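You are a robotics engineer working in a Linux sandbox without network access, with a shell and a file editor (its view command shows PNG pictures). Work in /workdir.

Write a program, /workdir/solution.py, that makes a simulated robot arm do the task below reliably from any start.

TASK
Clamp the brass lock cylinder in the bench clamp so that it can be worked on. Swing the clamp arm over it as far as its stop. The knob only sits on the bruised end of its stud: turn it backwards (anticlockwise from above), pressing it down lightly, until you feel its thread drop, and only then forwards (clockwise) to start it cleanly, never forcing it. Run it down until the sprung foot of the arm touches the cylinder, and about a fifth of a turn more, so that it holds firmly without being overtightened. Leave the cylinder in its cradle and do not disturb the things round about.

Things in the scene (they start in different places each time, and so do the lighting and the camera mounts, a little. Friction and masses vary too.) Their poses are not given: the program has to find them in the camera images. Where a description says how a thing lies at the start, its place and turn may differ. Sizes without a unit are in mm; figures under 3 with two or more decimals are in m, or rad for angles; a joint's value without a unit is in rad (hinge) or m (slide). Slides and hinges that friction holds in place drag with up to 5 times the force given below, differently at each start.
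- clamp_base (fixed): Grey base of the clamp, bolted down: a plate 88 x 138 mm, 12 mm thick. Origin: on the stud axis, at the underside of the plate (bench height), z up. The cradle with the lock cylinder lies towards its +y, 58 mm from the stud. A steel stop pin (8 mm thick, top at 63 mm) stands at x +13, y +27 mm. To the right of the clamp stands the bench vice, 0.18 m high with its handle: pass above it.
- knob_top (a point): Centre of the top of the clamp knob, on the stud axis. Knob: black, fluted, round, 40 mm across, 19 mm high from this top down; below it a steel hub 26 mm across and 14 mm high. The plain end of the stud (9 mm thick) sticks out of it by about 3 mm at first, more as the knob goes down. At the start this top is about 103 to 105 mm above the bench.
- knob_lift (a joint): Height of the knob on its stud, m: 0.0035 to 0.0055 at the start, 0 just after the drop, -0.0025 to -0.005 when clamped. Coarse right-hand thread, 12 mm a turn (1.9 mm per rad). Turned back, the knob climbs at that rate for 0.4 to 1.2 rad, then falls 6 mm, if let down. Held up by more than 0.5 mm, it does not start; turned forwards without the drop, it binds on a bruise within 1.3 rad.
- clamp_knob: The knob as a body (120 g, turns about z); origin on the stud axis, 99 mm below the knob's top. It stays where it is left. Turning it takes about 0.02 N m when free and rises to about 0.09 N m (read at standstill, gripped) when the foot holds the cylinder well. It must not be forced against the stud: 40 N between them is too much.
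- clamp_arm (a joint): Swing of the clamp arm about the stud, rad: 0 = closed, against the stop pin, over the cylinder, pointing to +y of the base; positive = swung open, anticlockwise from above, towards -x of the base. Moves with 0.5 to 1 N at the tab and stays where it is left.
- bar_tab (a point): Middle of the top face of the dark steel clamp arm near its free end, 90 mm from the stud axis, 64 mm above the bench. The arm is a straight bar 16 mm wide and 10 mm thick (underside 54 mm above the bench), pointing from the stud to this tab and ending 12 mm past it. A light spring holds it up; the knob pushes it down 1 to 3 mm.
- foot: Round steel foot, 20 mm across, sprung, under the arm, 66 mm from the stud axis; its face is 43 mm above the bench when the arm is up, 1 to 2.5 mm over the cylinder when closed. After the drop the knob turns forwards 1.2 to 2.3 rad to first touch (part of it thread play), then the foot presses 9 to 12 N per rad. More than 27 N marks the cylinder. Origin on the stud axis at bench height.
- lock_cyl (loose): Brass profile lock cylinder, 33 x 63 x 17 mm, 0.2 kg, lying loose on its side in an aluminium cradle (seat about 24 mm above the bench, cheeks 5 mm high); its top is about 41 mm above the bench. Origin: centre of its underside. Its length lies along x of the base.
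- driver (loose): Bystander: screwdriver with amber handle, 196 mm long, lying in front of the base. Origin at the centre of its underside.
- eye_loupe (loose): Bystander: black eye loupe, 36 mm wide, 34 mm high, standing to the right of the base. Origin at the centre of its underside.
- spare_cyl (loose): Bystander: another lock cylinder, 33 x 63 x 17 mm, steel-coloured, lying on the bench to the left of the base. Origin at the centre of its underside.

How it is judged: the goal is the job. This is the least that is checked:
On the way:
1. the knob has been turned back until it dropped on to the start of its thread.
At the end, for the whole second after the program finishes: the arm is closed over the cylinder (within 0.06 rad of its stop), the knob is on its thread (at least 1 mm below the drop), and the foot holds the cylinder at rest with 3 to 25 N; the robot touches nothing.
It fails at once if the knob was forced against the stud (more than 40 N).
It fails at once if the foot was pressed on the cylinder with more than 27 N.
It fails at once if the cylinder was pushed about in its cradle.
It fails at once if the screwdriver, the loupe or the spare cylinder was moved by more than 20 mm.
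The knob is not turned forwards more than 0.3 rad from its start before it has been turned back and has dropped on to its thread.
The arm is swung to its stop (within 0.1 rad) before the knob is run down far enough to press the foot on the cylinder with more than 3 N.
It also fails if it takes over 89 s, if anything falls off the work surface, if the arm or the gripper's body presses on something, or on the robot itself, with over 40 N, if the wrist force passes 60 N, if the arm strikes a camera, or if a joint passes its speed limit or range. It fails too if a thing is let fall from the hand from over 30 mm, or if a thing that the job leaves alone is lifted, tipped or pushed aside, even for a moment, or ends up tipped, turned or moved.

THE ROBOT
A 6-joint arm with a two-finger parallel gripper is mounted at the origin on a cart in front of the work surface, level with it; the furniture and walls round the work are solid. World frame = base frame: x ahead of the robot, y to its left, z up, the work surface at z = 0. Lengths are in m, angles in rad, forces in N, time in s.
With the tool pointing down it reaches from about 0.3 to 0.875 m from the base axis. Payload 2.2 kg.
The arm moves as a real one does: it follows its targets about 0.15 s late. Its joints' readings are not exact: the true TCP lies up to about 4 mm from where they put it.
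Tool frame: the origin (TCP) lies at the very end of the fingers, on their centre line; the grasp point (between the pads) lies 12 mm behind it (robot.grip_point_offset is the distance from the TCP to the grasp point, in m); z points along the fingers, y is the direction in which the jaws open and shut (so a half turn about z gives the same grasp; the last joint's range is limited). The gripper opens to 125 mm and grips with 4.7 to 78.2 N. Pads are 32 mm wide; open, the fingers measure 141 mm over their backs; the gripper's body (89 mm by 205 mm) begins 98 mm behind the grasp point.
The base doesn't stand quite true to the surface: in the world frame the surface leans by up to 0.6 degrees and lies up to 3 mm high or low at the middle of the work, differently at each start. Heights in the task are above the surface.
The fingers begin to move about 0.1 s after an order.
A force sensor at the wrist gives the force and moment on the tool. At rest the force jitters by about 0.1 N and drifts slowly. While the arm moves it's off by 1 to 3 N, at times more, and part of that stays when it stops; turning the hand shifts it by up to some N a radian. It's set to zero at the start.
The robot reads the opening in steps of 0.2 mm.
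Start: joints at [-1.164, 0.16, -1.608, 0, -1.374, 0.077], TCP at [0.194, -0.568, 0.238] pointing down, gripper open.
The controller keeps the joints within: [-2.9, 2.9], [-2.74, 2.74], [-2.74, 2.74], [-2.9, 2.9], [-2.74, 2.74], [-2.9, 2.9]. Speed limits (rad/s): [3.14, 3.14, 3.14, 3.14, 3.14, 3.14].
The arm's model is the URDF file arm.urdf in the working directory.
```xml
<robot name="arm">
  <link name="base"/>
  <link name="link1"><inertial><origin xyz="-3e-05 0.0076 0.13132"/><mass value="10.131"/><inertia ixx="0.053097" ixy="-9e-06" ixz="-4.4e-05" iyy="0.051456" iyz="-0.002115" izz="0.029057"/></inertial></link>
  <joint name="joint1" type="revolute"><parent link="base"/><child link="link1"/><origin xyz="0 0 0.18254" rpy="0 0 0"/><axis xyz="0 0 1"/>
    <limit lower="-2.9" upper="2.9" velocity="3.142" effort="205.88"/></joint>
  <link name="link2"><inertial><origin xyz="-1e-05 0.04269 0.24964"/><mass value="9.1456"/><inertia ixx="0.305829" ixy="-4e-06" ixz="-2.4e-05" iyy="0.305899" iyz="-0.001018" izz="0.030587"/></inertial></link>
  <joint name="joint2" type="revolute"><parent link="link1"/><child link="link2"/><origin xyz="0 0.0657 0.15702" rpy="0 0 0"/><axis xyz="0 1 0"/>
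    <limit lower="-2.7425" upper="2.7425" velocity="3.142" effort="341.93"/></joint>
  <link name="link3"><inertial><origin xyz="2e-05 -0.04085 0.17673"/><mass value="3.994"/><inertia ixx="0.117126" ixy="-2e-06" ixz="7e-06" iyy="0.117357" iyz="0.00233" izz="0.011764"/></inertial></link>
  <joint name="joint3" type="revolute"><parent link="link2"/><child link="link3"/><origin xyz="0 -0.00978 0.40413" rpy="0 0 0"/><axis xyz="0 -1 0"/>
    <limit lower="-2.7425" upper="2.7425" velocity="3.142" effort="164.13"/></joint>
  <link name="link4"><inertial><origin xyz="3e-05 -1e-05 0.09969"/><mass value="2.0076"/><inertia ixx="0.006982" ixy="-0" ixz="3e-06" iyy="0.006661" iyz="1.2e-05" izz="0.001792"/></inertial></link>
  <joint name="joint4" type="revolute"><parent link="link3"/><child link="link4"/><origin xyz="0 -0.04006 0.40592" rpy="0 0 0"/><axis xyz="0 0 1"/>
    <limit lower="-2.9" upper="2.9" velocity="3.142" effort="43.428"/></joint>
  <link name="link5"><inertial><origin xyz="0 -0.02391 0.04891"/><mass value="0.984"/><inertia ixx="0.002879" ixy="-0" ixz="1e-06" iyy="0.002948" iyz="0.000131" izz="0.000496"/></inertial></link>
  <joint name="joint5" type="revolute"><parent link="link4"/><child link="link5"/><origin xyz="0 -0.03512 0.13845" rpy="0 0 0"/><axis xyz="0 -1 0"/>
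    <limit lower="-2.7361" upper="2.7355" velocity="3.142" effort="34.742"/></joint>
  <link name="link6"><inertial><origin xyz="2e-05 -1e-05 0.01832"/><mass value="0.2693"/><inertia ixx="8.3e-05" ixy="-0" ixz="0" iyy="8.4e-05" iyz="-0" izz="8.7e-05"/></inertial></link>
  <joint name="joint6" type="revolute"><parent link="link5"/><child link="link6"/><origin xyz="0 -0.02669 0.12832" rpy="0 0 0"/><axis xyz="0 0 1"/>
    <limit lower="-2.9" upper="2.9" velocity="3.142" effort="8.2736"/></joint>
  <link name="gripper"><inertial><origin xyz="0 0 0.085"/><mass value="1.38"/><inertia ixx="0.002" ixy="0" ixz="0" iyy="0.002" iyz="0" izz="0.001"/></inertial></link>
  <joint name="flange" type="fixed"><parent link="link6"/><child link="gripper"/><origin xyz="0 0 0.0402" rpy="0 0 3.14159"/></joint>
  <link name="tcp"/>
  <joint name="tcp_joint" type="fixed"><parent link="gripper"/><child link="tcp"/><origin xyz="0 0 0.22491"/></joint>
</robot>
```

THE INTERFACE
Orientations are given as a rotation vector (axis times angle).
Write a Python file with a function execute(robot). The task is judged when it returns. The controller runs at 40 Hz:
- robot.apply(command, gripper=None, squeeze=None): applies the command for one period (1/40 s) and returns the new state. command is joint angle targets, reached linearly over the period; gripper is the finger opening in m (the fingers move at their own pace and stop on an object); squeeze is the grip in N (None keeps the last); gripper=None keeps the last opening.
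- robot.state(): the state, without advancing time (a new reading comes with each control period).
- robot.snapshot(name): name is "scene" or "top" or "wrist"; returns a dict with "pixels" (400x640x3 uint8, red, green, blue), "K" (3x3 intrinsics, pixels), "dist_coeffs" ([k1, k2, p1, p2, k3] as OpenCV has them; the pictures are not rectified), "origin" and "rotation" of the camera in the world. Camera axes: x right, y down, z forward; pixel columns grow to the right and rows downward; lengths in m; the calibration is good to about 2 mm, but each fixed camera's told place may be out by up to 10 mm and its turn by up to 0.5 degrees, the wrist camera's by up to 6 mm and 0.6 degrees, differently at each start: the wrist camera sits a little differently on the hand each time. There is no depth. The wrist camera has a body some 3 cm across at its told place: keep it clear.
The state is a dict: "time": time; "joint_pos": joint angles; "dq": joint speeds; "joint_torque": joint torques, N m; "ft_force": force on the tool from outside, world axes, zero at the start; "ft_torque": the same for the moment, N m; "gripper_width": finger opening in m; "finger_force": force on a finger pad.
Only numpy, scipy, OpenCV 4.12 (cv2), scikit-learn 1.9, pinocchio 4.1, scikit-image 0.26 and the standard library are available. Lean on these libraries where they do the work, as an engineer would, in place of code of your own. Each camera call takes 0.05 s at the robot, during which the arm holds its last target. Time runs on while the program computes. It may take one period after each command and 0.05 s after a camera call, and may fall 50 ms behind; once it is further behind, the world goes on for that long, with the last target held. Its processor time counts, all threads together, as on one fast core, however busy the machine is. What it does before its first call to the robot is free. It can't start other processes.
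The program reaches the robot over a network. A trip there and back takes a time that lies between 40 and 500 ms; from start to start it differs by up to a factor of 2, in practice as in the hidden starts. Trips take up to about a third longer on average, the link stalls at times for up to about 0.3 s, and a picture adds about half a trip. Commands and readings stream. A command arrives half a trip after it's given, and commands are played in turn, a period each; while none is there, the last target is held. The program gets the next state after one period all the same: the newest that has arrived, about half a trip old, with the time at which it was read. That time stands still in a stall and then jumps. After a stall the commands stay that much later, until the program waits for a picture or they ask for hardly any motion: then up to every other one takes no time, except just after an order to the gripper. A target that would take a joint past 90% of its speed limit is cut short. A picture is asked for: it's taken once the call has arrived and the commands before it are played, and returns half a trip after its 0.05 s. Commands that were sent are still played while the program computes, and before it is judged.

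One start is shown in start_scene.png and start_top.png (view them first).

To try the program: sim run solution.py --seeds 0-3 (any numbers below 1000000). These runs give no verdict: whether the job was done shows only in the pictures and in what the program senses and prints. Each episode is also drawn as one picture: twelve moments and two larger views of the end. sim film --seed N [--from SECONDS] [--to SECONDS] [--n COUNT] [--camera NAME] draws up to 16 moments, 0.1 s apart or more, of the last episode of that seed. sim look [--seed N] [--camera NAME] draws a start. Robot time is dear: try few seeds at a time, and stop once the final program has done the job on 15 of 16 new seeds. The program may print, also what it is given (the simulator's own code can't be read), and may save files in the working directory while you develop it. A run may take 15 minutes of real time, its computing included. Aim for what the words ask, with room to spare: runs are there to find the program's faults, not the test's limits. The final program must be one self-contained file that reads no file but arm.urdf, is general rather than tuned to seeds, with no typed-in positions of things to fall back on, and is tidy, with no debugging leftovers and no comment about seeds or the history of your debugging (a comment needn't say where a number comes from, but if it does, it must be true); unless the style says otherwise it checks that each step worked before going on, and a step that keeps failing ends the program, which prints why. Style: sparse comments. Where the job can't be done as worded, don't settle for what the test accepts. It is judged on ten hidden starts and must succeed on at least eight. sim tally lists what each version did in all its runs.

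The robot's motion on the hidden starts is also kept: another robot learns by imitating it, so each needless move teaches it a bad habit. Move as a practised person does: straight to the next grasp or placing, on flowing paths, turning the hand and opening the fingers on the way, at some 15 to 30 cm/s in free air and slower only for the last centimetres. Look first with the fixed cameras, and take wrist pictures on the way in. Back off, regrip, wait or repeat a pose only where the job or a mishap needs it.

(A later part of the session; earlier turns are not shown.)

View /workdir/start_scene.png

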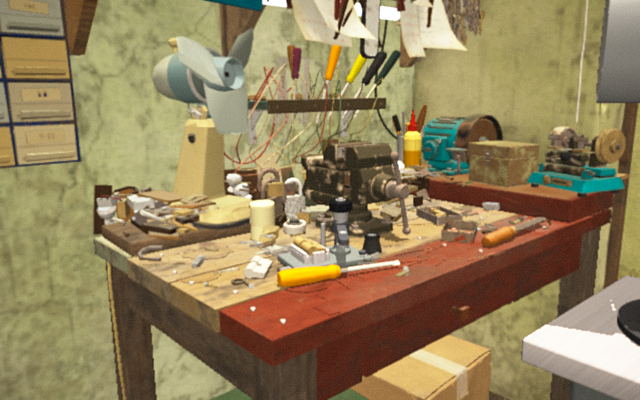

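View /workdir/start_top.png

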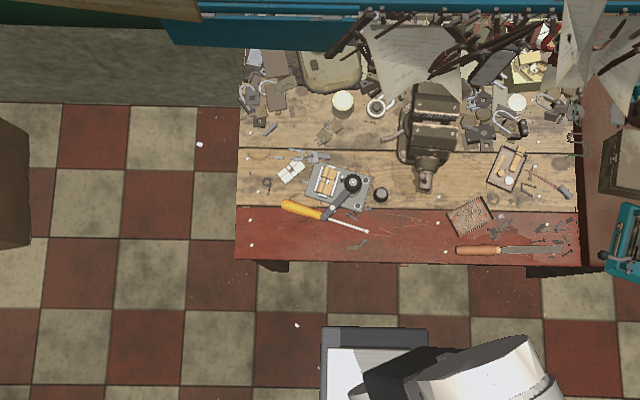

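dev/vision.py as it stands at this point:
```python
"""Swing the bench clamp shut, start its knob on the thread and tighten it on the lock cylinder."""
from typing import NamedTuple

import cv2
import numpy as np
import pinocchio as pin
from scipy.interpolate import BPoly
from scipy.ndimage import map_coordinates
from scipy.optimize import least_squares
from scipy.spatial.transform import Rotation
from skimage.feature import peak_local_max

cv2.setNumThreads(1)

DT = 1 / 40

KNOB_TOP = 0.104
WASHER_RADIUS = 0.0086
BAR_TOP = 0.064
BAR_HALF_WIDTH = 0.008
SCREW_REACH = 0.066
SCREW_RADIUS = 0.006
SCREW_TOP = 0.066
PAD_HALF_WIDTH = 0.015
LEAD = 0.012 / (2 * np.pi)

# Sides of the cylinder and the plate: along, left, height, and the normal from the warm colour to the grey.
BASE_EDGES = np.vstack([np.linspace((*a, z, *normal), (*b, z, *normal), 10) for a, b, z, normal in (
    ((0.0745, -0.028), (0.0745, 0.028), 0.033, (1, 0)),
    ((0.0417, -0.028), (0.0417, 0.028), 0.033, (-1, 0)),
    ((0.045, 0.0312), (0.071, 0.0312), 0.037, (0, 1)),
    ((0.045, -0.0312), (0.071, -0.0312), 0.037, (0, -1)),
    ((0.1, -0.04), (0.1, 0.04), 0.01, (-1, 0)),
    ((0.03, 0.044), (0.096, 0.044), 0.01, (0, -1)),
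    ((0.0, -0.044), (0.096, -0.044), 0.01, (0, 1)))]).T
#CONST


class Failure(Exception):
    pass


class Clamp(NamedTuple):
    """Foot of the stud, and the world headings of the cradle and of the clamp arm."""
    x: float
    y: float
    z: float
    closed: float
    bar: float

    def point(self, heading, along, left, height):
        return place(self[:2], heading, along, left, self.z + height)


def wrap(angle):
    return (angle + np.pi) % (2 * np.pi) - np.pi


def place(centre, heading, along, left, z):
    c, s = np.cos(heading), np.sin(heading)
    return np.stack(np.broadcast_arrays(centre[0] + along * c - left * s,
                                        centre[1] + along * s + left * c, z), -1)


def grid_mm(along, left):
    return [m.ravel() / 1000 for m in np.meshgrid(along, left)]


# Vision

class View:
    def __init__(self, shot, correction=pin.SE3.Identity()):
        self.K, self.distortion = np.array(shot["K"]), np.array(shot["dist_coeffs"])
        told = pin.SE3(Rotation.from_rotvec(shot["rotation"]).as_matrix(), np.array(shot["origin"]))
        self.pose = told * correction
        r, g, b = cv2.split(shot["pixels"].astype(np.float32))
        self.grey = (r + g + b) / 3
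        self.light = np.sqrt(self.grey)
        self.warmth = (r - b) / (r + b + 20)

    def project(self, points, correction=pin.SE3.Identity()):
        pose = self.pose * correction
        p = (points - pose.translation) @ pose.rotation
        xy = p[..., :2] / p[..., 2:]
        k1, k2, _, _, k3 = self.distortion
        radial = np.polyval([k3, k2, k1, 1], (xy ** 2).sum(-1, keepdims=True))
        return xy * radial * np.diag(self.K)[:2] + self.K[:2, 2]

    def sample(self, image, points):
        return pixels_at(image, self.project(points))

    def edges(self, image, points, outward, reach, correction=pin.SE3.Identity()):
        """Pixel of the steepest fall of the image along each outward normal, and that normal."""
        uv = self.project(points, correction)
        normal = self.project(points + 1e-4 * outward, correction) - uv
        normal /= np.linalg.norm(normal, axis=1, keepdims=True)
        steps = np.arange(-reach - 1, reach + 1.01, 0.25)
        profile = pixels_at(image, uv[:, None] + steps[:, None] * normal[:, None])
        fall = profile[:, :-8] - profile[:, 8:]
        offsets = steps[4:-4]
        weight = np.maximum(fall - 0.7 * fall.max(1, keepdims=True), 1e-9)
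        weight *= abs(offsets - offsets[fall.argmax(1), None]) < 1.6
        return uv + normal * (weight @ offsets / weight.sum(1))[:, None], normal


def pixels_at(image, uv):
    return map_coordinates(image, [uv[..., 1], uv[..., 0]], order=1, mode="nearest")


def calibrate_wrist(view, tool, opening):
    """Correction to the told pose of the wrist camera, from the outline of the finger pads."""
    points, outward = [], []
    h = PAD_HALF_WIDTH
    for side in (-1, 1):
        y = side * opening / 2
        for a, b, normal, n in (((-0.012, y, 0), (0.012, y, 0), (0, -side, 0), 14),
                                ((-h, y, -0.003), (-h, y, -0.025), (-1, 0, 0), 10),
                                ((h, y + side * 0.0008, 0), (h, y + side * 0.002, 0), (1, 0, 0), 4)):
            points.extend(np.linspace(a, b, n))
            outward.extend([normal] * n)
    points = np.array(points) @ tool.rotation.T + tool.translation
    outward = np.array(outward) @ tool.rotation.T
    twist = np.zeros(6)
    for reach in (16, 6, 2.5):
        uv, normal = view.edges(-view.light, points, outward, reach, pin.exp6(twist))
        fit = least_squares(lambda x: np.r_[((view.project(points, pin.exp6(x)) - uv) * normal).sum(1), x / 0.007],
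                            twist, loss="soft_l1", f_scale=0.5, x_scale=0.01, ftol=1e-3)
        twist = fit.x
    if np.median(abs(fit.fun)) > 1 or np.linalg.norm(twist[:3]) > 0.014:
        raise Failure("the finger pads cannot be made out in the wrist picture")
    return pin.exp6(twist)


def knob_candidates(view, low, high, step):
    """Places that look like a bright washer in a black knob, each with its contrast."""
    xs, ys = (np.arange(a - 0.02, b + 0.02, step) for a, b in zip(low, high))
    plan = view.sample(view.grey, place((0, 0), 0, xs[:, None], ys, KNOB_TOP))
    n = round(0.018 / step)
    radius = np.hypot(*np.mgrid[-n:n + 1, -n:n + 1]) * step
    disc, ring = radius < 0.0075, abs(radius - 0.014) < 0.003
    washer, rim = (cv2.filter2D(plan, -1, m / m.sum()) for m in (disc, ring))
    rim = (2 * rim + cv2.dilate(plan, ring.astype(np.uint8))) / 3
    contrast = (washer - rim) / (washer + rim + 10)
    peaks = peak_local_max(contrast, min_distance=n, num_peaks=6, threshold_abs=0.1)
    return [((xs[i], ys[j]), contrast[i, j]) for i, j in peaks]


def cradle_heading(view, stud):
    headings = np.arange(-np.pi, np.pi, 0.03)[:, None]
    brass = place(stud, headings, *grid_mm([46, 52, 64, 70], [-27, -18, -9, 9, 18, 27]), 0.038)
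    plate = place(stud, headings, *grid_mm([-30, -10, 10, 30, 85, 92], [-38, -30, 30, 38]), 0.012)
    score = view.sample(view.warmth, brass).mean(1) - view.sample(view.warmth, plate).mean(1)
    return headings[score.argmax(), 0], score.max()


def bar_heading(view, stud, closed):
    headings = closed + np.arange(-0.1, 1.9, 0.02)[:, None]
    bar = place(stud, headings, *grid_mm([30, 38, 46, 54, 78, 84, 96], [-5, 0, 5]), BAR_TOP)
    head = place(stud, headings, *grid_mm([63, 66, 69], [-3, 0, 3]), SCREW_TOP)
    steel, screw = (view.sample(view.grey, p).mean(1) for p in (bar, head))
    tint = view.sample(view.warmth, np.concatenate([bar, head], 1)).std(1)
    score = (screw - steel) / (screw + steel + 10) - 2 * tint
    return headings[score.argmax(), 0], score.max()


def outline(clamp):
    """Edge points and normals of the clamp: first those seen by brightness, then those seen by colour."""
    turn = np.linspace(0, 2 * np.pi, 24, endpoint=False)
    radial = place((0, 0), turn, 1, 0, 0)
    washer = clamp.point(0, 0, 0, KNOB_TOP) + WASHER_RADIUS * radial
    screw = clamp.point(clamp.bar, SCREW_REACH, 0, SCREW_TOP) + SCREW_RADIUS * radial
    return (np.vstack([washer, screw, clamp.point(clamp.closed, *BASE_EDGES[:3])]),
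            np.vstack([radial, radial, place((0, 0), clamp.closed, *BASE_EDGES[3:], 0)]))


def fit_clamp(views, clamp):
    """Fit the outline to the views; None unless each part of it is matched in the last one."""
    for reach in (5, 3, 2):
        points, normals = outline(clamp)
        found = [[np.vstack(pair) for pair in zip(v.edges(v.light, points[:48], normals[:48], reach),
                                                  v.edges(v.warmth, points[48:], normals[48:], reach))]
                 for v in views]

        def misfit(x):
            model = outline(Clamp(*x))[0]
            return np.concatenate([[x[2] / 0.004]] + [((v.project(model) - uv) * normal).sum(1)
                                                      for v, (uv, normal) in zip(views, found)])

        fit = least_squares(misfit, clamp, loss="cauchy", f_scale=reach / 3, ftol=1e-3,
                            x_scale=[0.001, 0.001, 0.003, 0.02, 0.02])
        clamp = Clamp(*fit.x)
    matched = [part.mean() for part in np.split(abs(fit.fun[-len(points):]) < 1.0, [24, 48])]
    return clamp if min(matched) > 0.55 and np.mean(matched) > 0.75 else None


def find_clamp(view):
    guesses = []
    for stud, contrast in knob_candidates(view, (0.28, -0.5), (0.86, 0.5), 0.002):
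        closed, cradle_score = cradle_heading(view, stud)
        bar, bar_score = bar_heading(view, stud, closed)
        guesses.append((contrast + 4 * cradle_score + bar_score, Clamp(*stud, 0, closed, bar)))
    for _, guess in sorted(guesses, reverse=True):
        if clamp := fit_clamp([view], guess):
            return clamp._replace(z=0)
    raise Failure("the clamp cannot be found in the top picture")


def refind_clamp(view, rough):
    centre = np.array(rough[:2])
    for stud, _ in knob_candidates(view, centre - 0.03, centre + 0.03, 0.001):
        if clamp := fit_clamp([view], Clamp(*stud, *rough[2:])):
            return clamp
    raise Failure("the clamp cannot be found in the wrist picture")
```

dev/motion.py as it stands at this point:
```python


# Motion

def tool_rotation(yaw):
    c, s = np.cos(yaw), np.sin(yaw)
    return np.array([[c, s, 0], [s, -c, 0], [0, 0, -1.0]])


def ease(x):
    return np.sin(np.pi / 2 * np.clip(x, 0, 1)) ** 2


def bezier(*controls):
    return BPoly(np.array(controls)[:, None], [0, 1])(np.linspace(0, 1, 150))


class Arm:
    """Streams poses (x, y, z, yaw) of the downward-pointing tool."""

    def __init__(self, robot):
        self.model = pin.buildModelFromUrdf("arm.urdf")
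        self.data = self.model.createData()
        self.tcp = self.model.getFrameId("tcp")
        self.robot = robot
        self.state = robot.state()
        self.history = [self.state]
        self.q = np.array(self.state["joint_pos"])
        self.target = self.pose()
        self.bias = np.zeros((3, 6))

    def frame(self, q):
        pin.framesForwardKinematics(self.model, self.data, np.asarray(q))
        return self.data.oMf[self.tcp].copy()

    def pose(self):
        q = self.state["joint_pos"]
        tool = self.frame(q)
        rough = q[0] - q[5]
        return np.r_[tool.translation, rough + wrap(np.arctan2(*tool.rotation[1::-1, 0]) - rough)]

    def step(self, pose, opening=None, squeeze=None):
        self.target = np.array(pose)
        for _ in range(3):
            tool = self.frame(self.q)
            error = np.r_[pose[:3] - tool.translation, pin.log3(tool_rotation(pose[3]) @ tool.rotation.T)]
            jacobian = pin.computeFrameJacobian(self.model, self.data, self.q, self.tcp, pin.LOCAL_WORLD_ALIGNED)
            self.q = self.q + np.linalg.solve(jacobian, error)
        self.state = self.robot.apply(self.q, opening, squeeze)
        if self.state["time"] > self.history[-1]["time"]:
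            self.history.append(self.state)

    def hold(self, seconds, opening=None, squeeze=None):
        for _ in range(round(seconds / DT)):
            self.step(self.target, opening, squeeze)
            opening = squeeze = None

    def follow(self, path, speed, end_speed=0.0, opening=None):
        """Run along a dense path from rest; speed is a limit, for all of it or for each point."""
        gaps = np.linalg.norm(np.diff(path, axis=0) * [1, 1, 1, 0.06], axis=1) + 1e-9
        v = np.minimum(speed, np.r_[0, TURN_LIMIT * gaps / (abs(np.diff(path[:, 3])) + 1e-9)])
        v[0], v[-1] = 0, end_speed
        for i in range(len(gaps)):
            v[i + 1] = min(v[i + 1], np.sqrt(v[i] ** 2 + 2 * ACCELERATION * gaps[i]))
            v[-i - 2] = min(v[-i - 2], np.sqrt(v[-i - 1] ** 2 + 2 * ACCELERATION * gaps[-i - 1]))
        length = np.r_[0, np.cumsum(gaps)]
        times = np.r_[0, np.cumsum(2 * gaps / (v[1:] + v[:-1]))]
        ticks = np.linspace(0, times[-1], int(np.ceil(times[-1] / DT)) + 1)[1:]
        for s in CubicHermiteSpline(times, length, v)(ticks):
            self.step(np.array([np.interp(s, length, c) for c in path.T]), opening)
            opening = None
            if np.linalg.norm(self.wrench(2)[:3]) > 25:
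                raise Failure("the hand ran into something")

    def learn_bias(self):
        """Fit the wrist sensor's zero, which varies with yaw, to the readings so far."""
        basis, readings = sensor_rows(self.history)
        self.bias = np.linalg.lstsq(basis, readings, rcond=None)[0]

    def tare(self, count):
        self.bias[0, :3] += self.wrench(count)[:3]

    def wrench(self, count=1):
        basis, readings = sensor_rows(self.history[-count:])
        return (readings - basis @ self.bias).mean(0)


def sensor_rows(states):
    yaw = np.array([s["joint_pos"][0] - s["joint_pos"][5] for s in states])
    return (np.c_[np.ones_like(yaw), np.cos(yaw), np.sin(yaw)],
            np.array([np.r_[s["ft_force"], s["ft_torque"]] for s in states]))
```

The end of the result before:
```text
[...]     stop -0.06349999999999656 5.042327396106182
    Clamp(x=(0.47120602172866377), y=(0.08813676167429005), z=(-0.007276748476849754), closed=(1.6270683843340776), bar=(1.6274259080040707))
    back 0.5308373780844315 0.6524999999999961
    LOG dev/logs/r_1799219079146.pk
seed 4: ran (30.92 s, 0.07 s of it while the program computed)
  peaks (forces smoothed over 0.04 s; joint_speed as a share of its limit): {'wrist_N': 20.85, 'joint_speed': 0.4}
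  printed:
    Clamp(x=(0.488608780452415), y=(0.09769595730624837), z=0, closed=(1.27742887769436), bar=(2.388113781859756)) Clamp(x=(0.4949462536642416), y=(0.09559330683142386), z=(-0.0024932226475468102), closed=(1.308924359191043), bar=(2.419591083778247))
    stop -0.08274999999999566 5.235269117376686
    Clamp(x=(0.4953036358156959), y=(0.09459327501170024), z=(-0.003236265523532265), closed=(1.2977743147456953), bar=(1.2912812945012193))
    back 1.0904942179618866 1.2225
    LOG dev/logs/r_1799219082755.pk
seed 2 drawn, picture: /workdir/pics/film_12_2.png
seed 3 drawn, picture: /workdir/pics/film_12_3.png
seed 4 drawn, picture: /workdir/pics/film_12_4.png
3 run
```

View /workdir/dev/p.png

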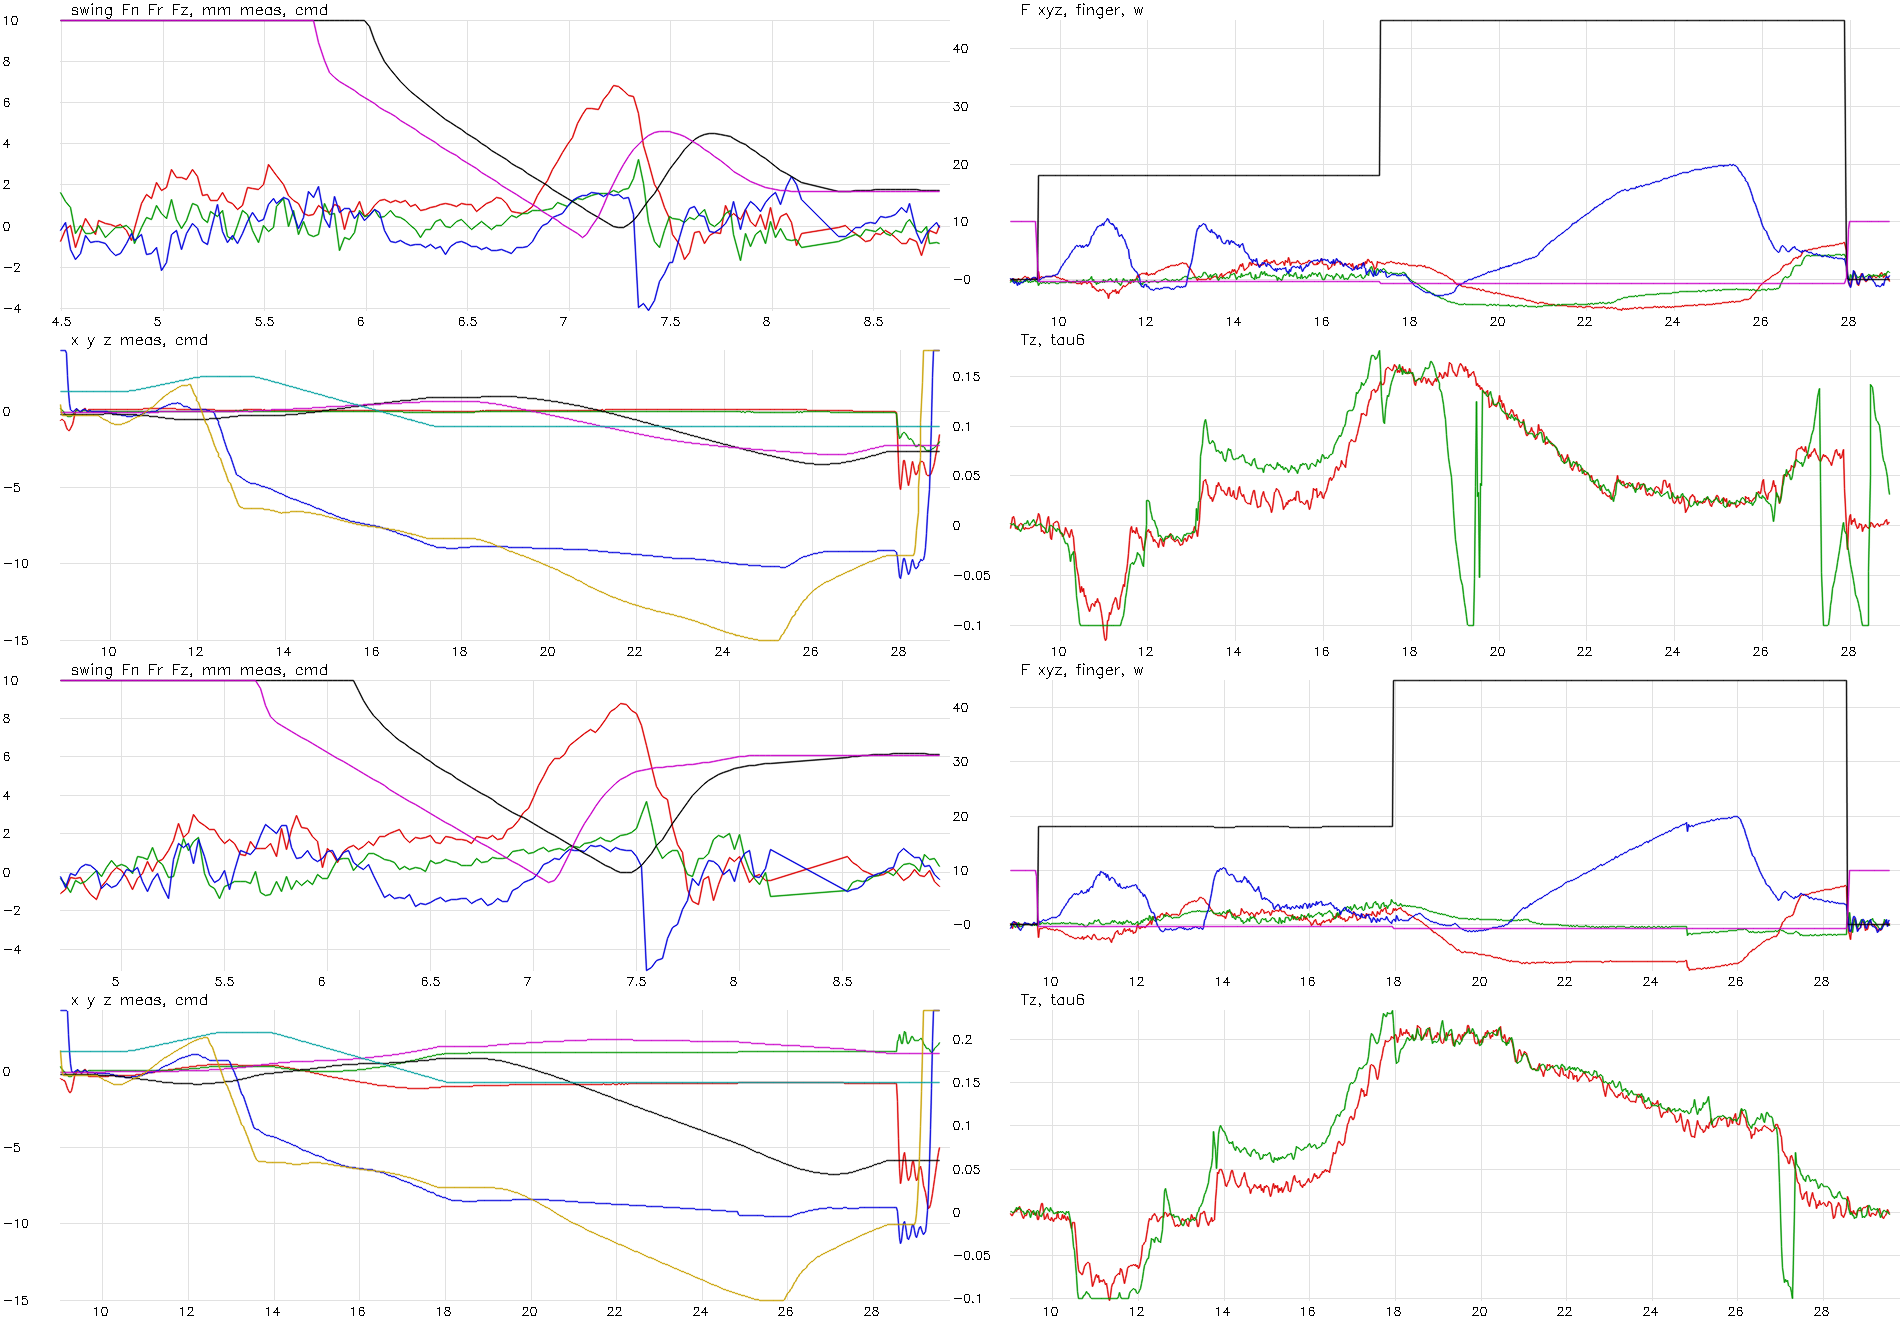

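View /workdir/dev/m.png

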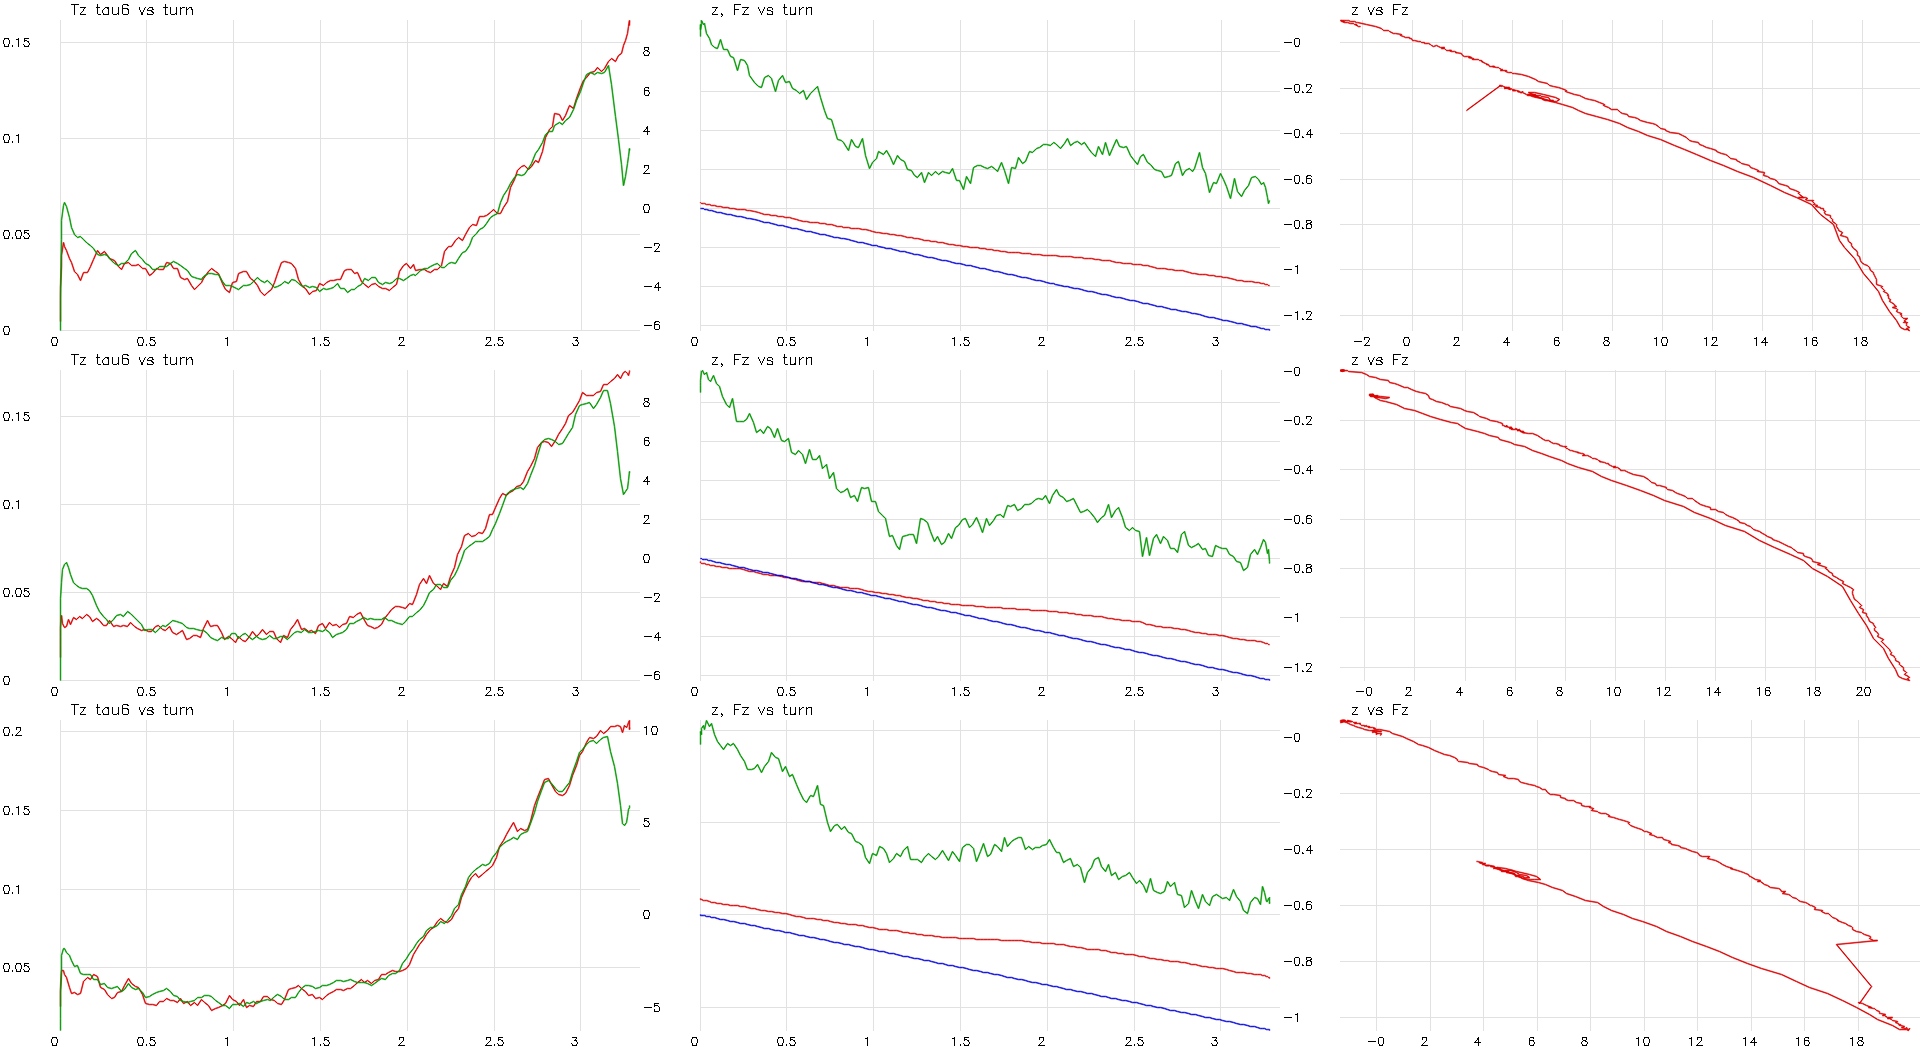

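```bash
cd /workdir; cat > dev/task.py <<'E'


# The job

def pushing_pose(clamp, heading):
    """The fingers straddle the tab, one pad against the open side of a bar at this heading."""
    return np.r_[clamp.point(heading, 0.094, BAR_HALF_WIDTH - OPENING / 2, 0.05), heading]


def approach(arm, rough):
    """Go to just short of the tab, with the clamp in the wrist camera's view ahead of the fingers."""
    tab = pushing_pose(rough, rough.bar)[:2]
    back = arm.target[:2] - tab
    x, y = tab + 0.1 * back / np.linalg.norm(back)
    look = np.array([x, y, 0.2, np.arctan2(rough.y - y, rough.x - x) + 1.3])
    crest = 0.2 * arm.target + 0.8 * look + 0.06 * UP
    arm.follow(bezier(arm.target, crest, look), 0.3, opening=OPENING)


def swing_bar(arm, clamp):
    """Push the bar round until the stop pin is felt."""
    arc = np.array([pushing_pose(clamp, h) for h in np.linspace(clamp.bar + 0.11, clamp.closed, 80)])
    arc[:, 3] = np.minimum(arc[:, 3], np.arctan2(arc[:, 1], arc[:, 0]) + WRIST_RANGE)
    arm.follow(bezier(arm.target, arc[0] + 0.08 * UP, arc[0] + 0.05 * UP, arc[0]), 0.22)
    arm.learn_bias()
    arm.follow(arc, 0.16, end_speed=0.01)
    against = place((0, 0), clamp.closed, 0, 1, 0)
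    drag = np.clip(arm.wrench(12)[:3] @ against, 0.5, 5)
    heading = clamp.closed
    while arm.wrench(2)[:3] @ against < drag + 3 and heading > clamp.closed - 0.14:
        if arm.link_alive():
            heading -= 0.09 * DT
        arm.step(pushing_pose(clamp, heading))


def knob_pose(clamp):
    """The yaw leaves the last joint room to turn both back and forwards in one grasp."""
    bearing = np.arctan2(clamp.y, clamp.x)
    return np.r_[clamp.point(0, 0, 0, KNOB_TOP - 0.02), np.clip(clamp.closed, bearing + 0.8, bearing + 1.15)]


def path_to_knob(start, clamp):
    """Off the bar, then in along it so that the fingers pass on either side of the knob."""
    grasp = knob_pose(clamp)
    clear = start + np.r_[place((0, 0), clamp.closed, 0, 0.018, 0.003), 0]
    ahead = np.r_[place((0, 0), grasp[3], 1, 0, 0), 0]
    return bezier(start, clear, grasp + 0.085 * ahead, grasp + 0.05 * ahead, grasp)


def close_bar(arm, clamp, wrist_view):
    """Ends with the open fingers round the knob."""
    for _ in range(3):
        swing_bar(arm, clamp)
        arm.follow(path_to_knob(arm.target, clamp), 0.16)
        clamp = refind_clamp(wrist_view(), clamp._replace(bar=clamp.closed), 0.008)
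        if clamp.bar - clamp.closed < 0.035:
            return clamp
        arm.follow(bezier(arm.target, arm.target + 0.045 * UP), 0.15)
    raise Failure("the clamp arm does not go to its stop")


def grip_knob(arm, clamp):
    arm.follow(bezier(arm.target, knob_pose(clamp)), 0.02)
    arm.step(arm.target, 0.03, SQUEEZE)
    for _ in range(round(2 / DT)):
        arm.step(arm.target)
        if arm.state["gripper_width"] > OPENING - 0.005:
            arm.tare(4)
        elif arm.state["finger_force"] > SQUEEZE / 2 and abs(arm.state["gripper_width"] - 0.04) < 0.003:
            return
    raise Failure("the fingers did not close on the knob")


def turn_knob(arm, rate, press, give=2.5e-4):
    """One period of following the thread, yielding sideways and pressing down with the given force."""
    force = arm.wrench(2)[:3]
    if np.linalg.norm(force) > 28:
        raise Failure("the knob resists too much")
    if abs(arm.q[5] - rate * DT) > WRIST_RANGE + 0.05:
        raise Failure("the wrist can turn the knob no further")
    velocity = np.r_[1e-4 * force[:2], LEAD * rate + give * (force[2] - press), rate]
    arm.step(arm.target + velocity * DT * arm.link_alive())


def find_thread(arm):
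    """Turn back while the knob bears the press, sink while it does not, until it has fallen and landed."""
    start = arm.pose()
    highest, rate = start[2], 0.0
    for _ in range(round(15 / DT)):
        height, load = arm.pose()[2], arm.wrench(2)[2]
        highest = max(highest, height)
        if highest - height > 0.003 and load > 2:
            print(f"The knob dropped {1000 * (highest - height):.1f} mm within {arm.target[3] - start[3]:.2f} rad back.")
            return
        if arm.target[3] - start[3] > 1.7 or start[2] - height > 0.01:
            break
        borne = load > 0.8
        rate += np.clip(0.6 * borne - rate, -0.2, 0.05)
        turn_knob(arm, rate, PRESS, 2.5e-4 if borne else 1.1e-3)
    raise Failure("the knob did not drop on to its thread")


def first_touch(samples):
    """Turn at which the foot met the cylinder, from the knee in the torque; None while there is none."""
    if len(samples) < 15:
        return None
    turn, torque, press = np.array(samples).T
    past = np.maximum(turn - turn[4:-4, None], 0)
    centred = past - past.mean(1, keepdims=True)
    covariance = centred @ torque
    slope = covariance / ((centred ** 2).sum(1) + 1e-9)
    best = np.argmax(slope * abs(covariance))
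    if slope[best] < 0.035 or slope[best] * past[best, -1] < 0.03:
        return None
    # The hand's own press carries the foot at first, which delays the knee.
    return turn[best + 4] - np.clip(press[best:best + 9].mean(), 0, 5) / FOOT_RATE


def run_down(arm):
    start = arm.pose()
    samples, touch, rate = [], None, 0.0
    for _ in range(round(15 / DT)):
        ordered, turned = start[3] - arm.target[3], start[3] - arm.pose()[3]
        torque = arm.wrench(4)[5]
        if turned < 1.2 and torque > 0.13:
            raise Failure("the knob binds instead of starting on its thread")
        if turned > 0.7 and not arm.stale:
            samples.append((turned, *arm.wrench()[[5, 2]]))
            touch = first_touch(samples) or touch
        if touch is None and ordered > 3.7:
            raise Failure("the foot was not felt to touch the cylinder")
        left = np.inf if touch is None else touch + EXTRA_TURN - ordered
        if left < 0.005 or torque > 0.2:
            break
        rate = min(rate + 2.5 * DT, 0.9, np.sqrt(5 * left))
        turn_knob(arm, -rate, PRESS if ordered < 0.6 else -1)
    else:
        raise Failure("the knob was not run down in time")
    arm.settle()
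    torque, sunk = arm.wrench(4)[5], start[2] - arm.pose()[2]
    if touch is None or torque < 0.06 or sunk < 0.0015:
        raise Failure(f"the clamp does not hold (torque {torque:.3f} N m, knob down {1000 * sunk:.1f} mm)")
    print(f"Clamped: touch at {touch:.2f} rad and {start[3] - arm.pose()[3] - touch:.2f} rad more, "
          f"{torque:.3f} N m, knob down {1000 * sunk:.1f} mm.")


def let_go(arm):
    arm.step(arm.target, OPENING)
    for _ in range(round(1.5 / DT)):
        if arm.state["gripper_width"] > 0.045:
            break
        arm.step(arm.target)
    arm.follow(bezier(arm.target, arm.target + 0.06 * UP), 0.18)


def clamp_cylinder(robot):
    arm = Arm(robot)
    rough = find_clamp(View(robot.snapshot("top")))
    correction = calibrate_wrist(View(robot.snapshot("wrist")), arm.frame(robot.state()["joint_pos"]),
                                 arm.state["gripper_width"])

    def wrist_view():
        return View(robot.snapshot("wrist"), correction)

    approach(arm, rough)
    clamp = close_bar(arm, refind_clamp(wrist_view(), rough, 0.03), wrist_view)
    try:
        grip_knob(arm, clamp)
        find_thread(arm)
        run_down(arm)
    finally:
        let_go(arm)


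def execute(robot):
    try:
        clamp_cylinder(robot)
    except Failure as reason:
        print(f"Stopped: {reason}.")
E
cat dev/vision.py dev/motion.py dev/task.py > solution.py; python3 - <<'E'
s=open('solution.py').read()
def sub(a,b):
    global s
    assert s.count(a)==1,a;s=s.replace(a,b)
sub("import BPoly","import BPoly, CubicHermiteSpline")
sub("#CONST\n\n",'''
UP = np.array([0.0, 0.0, 1.0, 0.0])
ACCELERATION = 0.6
TURN_LIMIT = 1.8
WRIST_RANGE = 2.8
OPENING = 0.06
SQUEEZE = 18
PRESS = 4
FOOT_RATE = 10.5
EXTRA_TURN = 1.2

''')
sub('''along each outward normal, and that normal."""''','''along each outward normal, that normal, and the fall."""''')
sub("[:, None], normal\n","[:, None], normal, fall.max(1)\n")
sub("uv, normal = view.edges","uv, normal, _ = view.edges")
sub(s[s.index("def fit_clamp"):s.index("def find_clamp")],'''def fit_clamp(view, clamp):
    """Fit the outline to the picture; None unless washer, screw head and base are all matched."""
    circles = 2 * CIRCLE_POINTS
    for reach in (5, 3, 2):
        points, outward = outline(clamp)
        found = zip(view.edges(view.light, points[:circles], outward[:circles], reach),
                    view.edges(15 * view.warmth, points[circles:], outward[circles:], reach))
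        uv, normal, strength = map(np.concatenate, found)

        def misfit(x):
            return np.r_[((view.project(outline(Clamp(*x))[0]) - uv) * normal).sum(1), x[2] / 0.004]

        fit = least_squares(misfit, clamp, loss="cauchy", f_scale=reach / 3, ftol=1e-3,
                            x_scale=[0.001, 0.001, 0.003, 0.02, 0.02])
        clamp = Clamp(*fit.x)
    good = (abs(fit.fun[:-1]) < 1) & (strength > 0.6)
    matched = [part.mean() for part in np.split(good, [CIRCLE_POINTS, circles])]
    return clamp if min(matched) > 0.45 and np.mean(matched) > 0.7 else None


''')
sub("fit_clamp([view], guess)","fit_clamp(view, guess)")
sub("np.pi, 24, endpoint","np.pi, CIRCLE_POINTS, endpoint")
sub("PAD_HALF_WIDTH = 0.015\n","PAD_HALF_WIDTH = 0.015\nCIRCLE_POINTS = 24\n")
sub(s[s.index("def refind_clamp"):s.index('    raise Failure("the clamp cannot be found in the wrist')],'''def refind_clamp(view, rough, margin):
    centre = np.array(rough[:2])
    for stud, _ in knob_candidates(view, centre - margin, centre + margin, 0.001):
        guess = Clamp(*stud, 0, *rough[3:])
        clamp = fit_clamp(view, guess) or fit_clamp(view, guess._replace(bar=bar_heading(view, stud, guess.closed)[0]))
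        if clamp:
            return clamp
''')
sub('''        if self.state["time"] > self.history[-1]["time"]:
            self.history.append(self.state)
''','''        self.stale += 1
        if self.state["time"] > self.history[-1]["time"]:
            self.history.append(self.state)
            self.stale = 0

    def link_alive(self):
        return self.stale < 4
''')
sub("        self.history = [self.state]\n","        self.history = [self.state]\n        self.stale = 0\n")
sub(s[s.index("    def hold("):s.index("    def follow(")],'''    def settle(self):
        for _ in range(round(1 / DT)):
            if abs(self.pose()[3] - self.target[3]) < 0.02:
                break
            self.step(self.target)

''')
sub("from rest; speed is a limit, for all of it or for each point.","from rest, within the speed, turn and acceleration limits.")
open('solution.py','w').write(s)
E
cat > dev/vcheck.py <<'E'
import sys
src=open('solution.py').read().replace("    return clamp if min","    print(np.array(matched),end=' ')\n    return clamp if min").replace("    if np.median(abs(fit.fun))","    print('cal %.2f'%np.median(abs(fit.fun)),1e3*twist[:3],end=' ')\n    if np.median(abs(fit.fun))").replace("    for _, guess in sorted","    print(np.sort([g[0] for g in guesses])[:-3:-1],end=' ')\n    for _, guess in sorted")
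exec(src)
import pickle,glob,show
np.set_printoptions(precision=2,suppress=True,linewidth=200)
def fk(q):
    pin.framesForwardKinematics(show.m,show.D,q);return show.D.oMf[show.f].copy()
for path in show.files():
  try:
    log,sh=pickle.load(open(path,'rb'))
    c=find_clamp(View(sh[0][1]))
    C=calibrate_wrist(View(sh[1][1]),fk(sh[1][2]['joint_pos']),sh[1][2]['gripper_width'])
    c1=refind_clamp(View(sh[2][1],C),c,.03);c2=refind_clamp(View(sh[3][1],C),c1._replace(bar=c1.closed),.008)
    print('\n    ',np.array(c1),'top-look',1e3*np.subtract(c,c1)[:2],'look-close',1e3*np.subtract(c1,c2)[:4],'gap %.3f'%(c2.bar-c2.closed))
  except Exception as e: print(repr(e))
E
python3 dev/vcheck.py
python3 - <<'E'
from solution import *
for y in(.05,.2):
 for cl in(1.2,1.57,1.95):
    c=Clamp(.48,y,0,cl,cl);P=path_to_knob(pushing_pose(c,cl-.07),c)
    a,l=grid_mm(np.linspace(-16,16,9),[-30,30])
    pts=np.array([place(p[:2],p[3],a,l,p[2]) for p in P]);d=np.hypot(pts[...,0]-c.x,pts[...,1]-c.y)
    print(y,cl,'knob clearance',round(1e3*(d.min()-.02),1),'z when r<45',round(1e3*P[d.min(1)<.045,2].min()))
E
```

```text
[1.66 0.98] [1. 1. 1.] cal 0.25 [-1.7  -3.2   1.35] [1.   1.   0.73] [1.   1.   0.83] 
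     [ 0.48  0.09 -0.    1.35  2.58] top-look [9.71 1.24] look-close [-0.77  1.46  1.53 11.07] gap -0.004
[1.62 0.94] [1.   1.   0.93] cal 0.27 [-0.72 -0.28  5.71] [1.   0.88 0.64] [1.  1.  0.9] 
     [ 0.47  0.09 -0.01  1.64  2.58] top-look [ 4.3  -7.89] look-close [-0.84  0.55  0.19 12.29] gap 0.000
[1.77 1.05] [1.   1.   0.97] cal 0.23 [-0.61  2.95 -1.17] [1.   1.   0.71] [1.   1.   0.86] 
     [ 0.49  0.1  -0.    1.31  2.42] top-look [-6.38  2.07] look-close [-0.36  1.    0.75 11.15] gap -0.006
0.05 1.2 knob clearance 10.0 z when r<45 82
0.05 1.57 knob clearance 10.0 z when r<45 82
0.05 1.95 knob clearance 9.9 z when r<45 81
0.2 1.2 knob clearance 10.0 z when r<45 82
0.2 1.57 knob clearance 10.0 z when r<45 82
0.2 1.95 knob clearance 10.0 z when r<45 81
```

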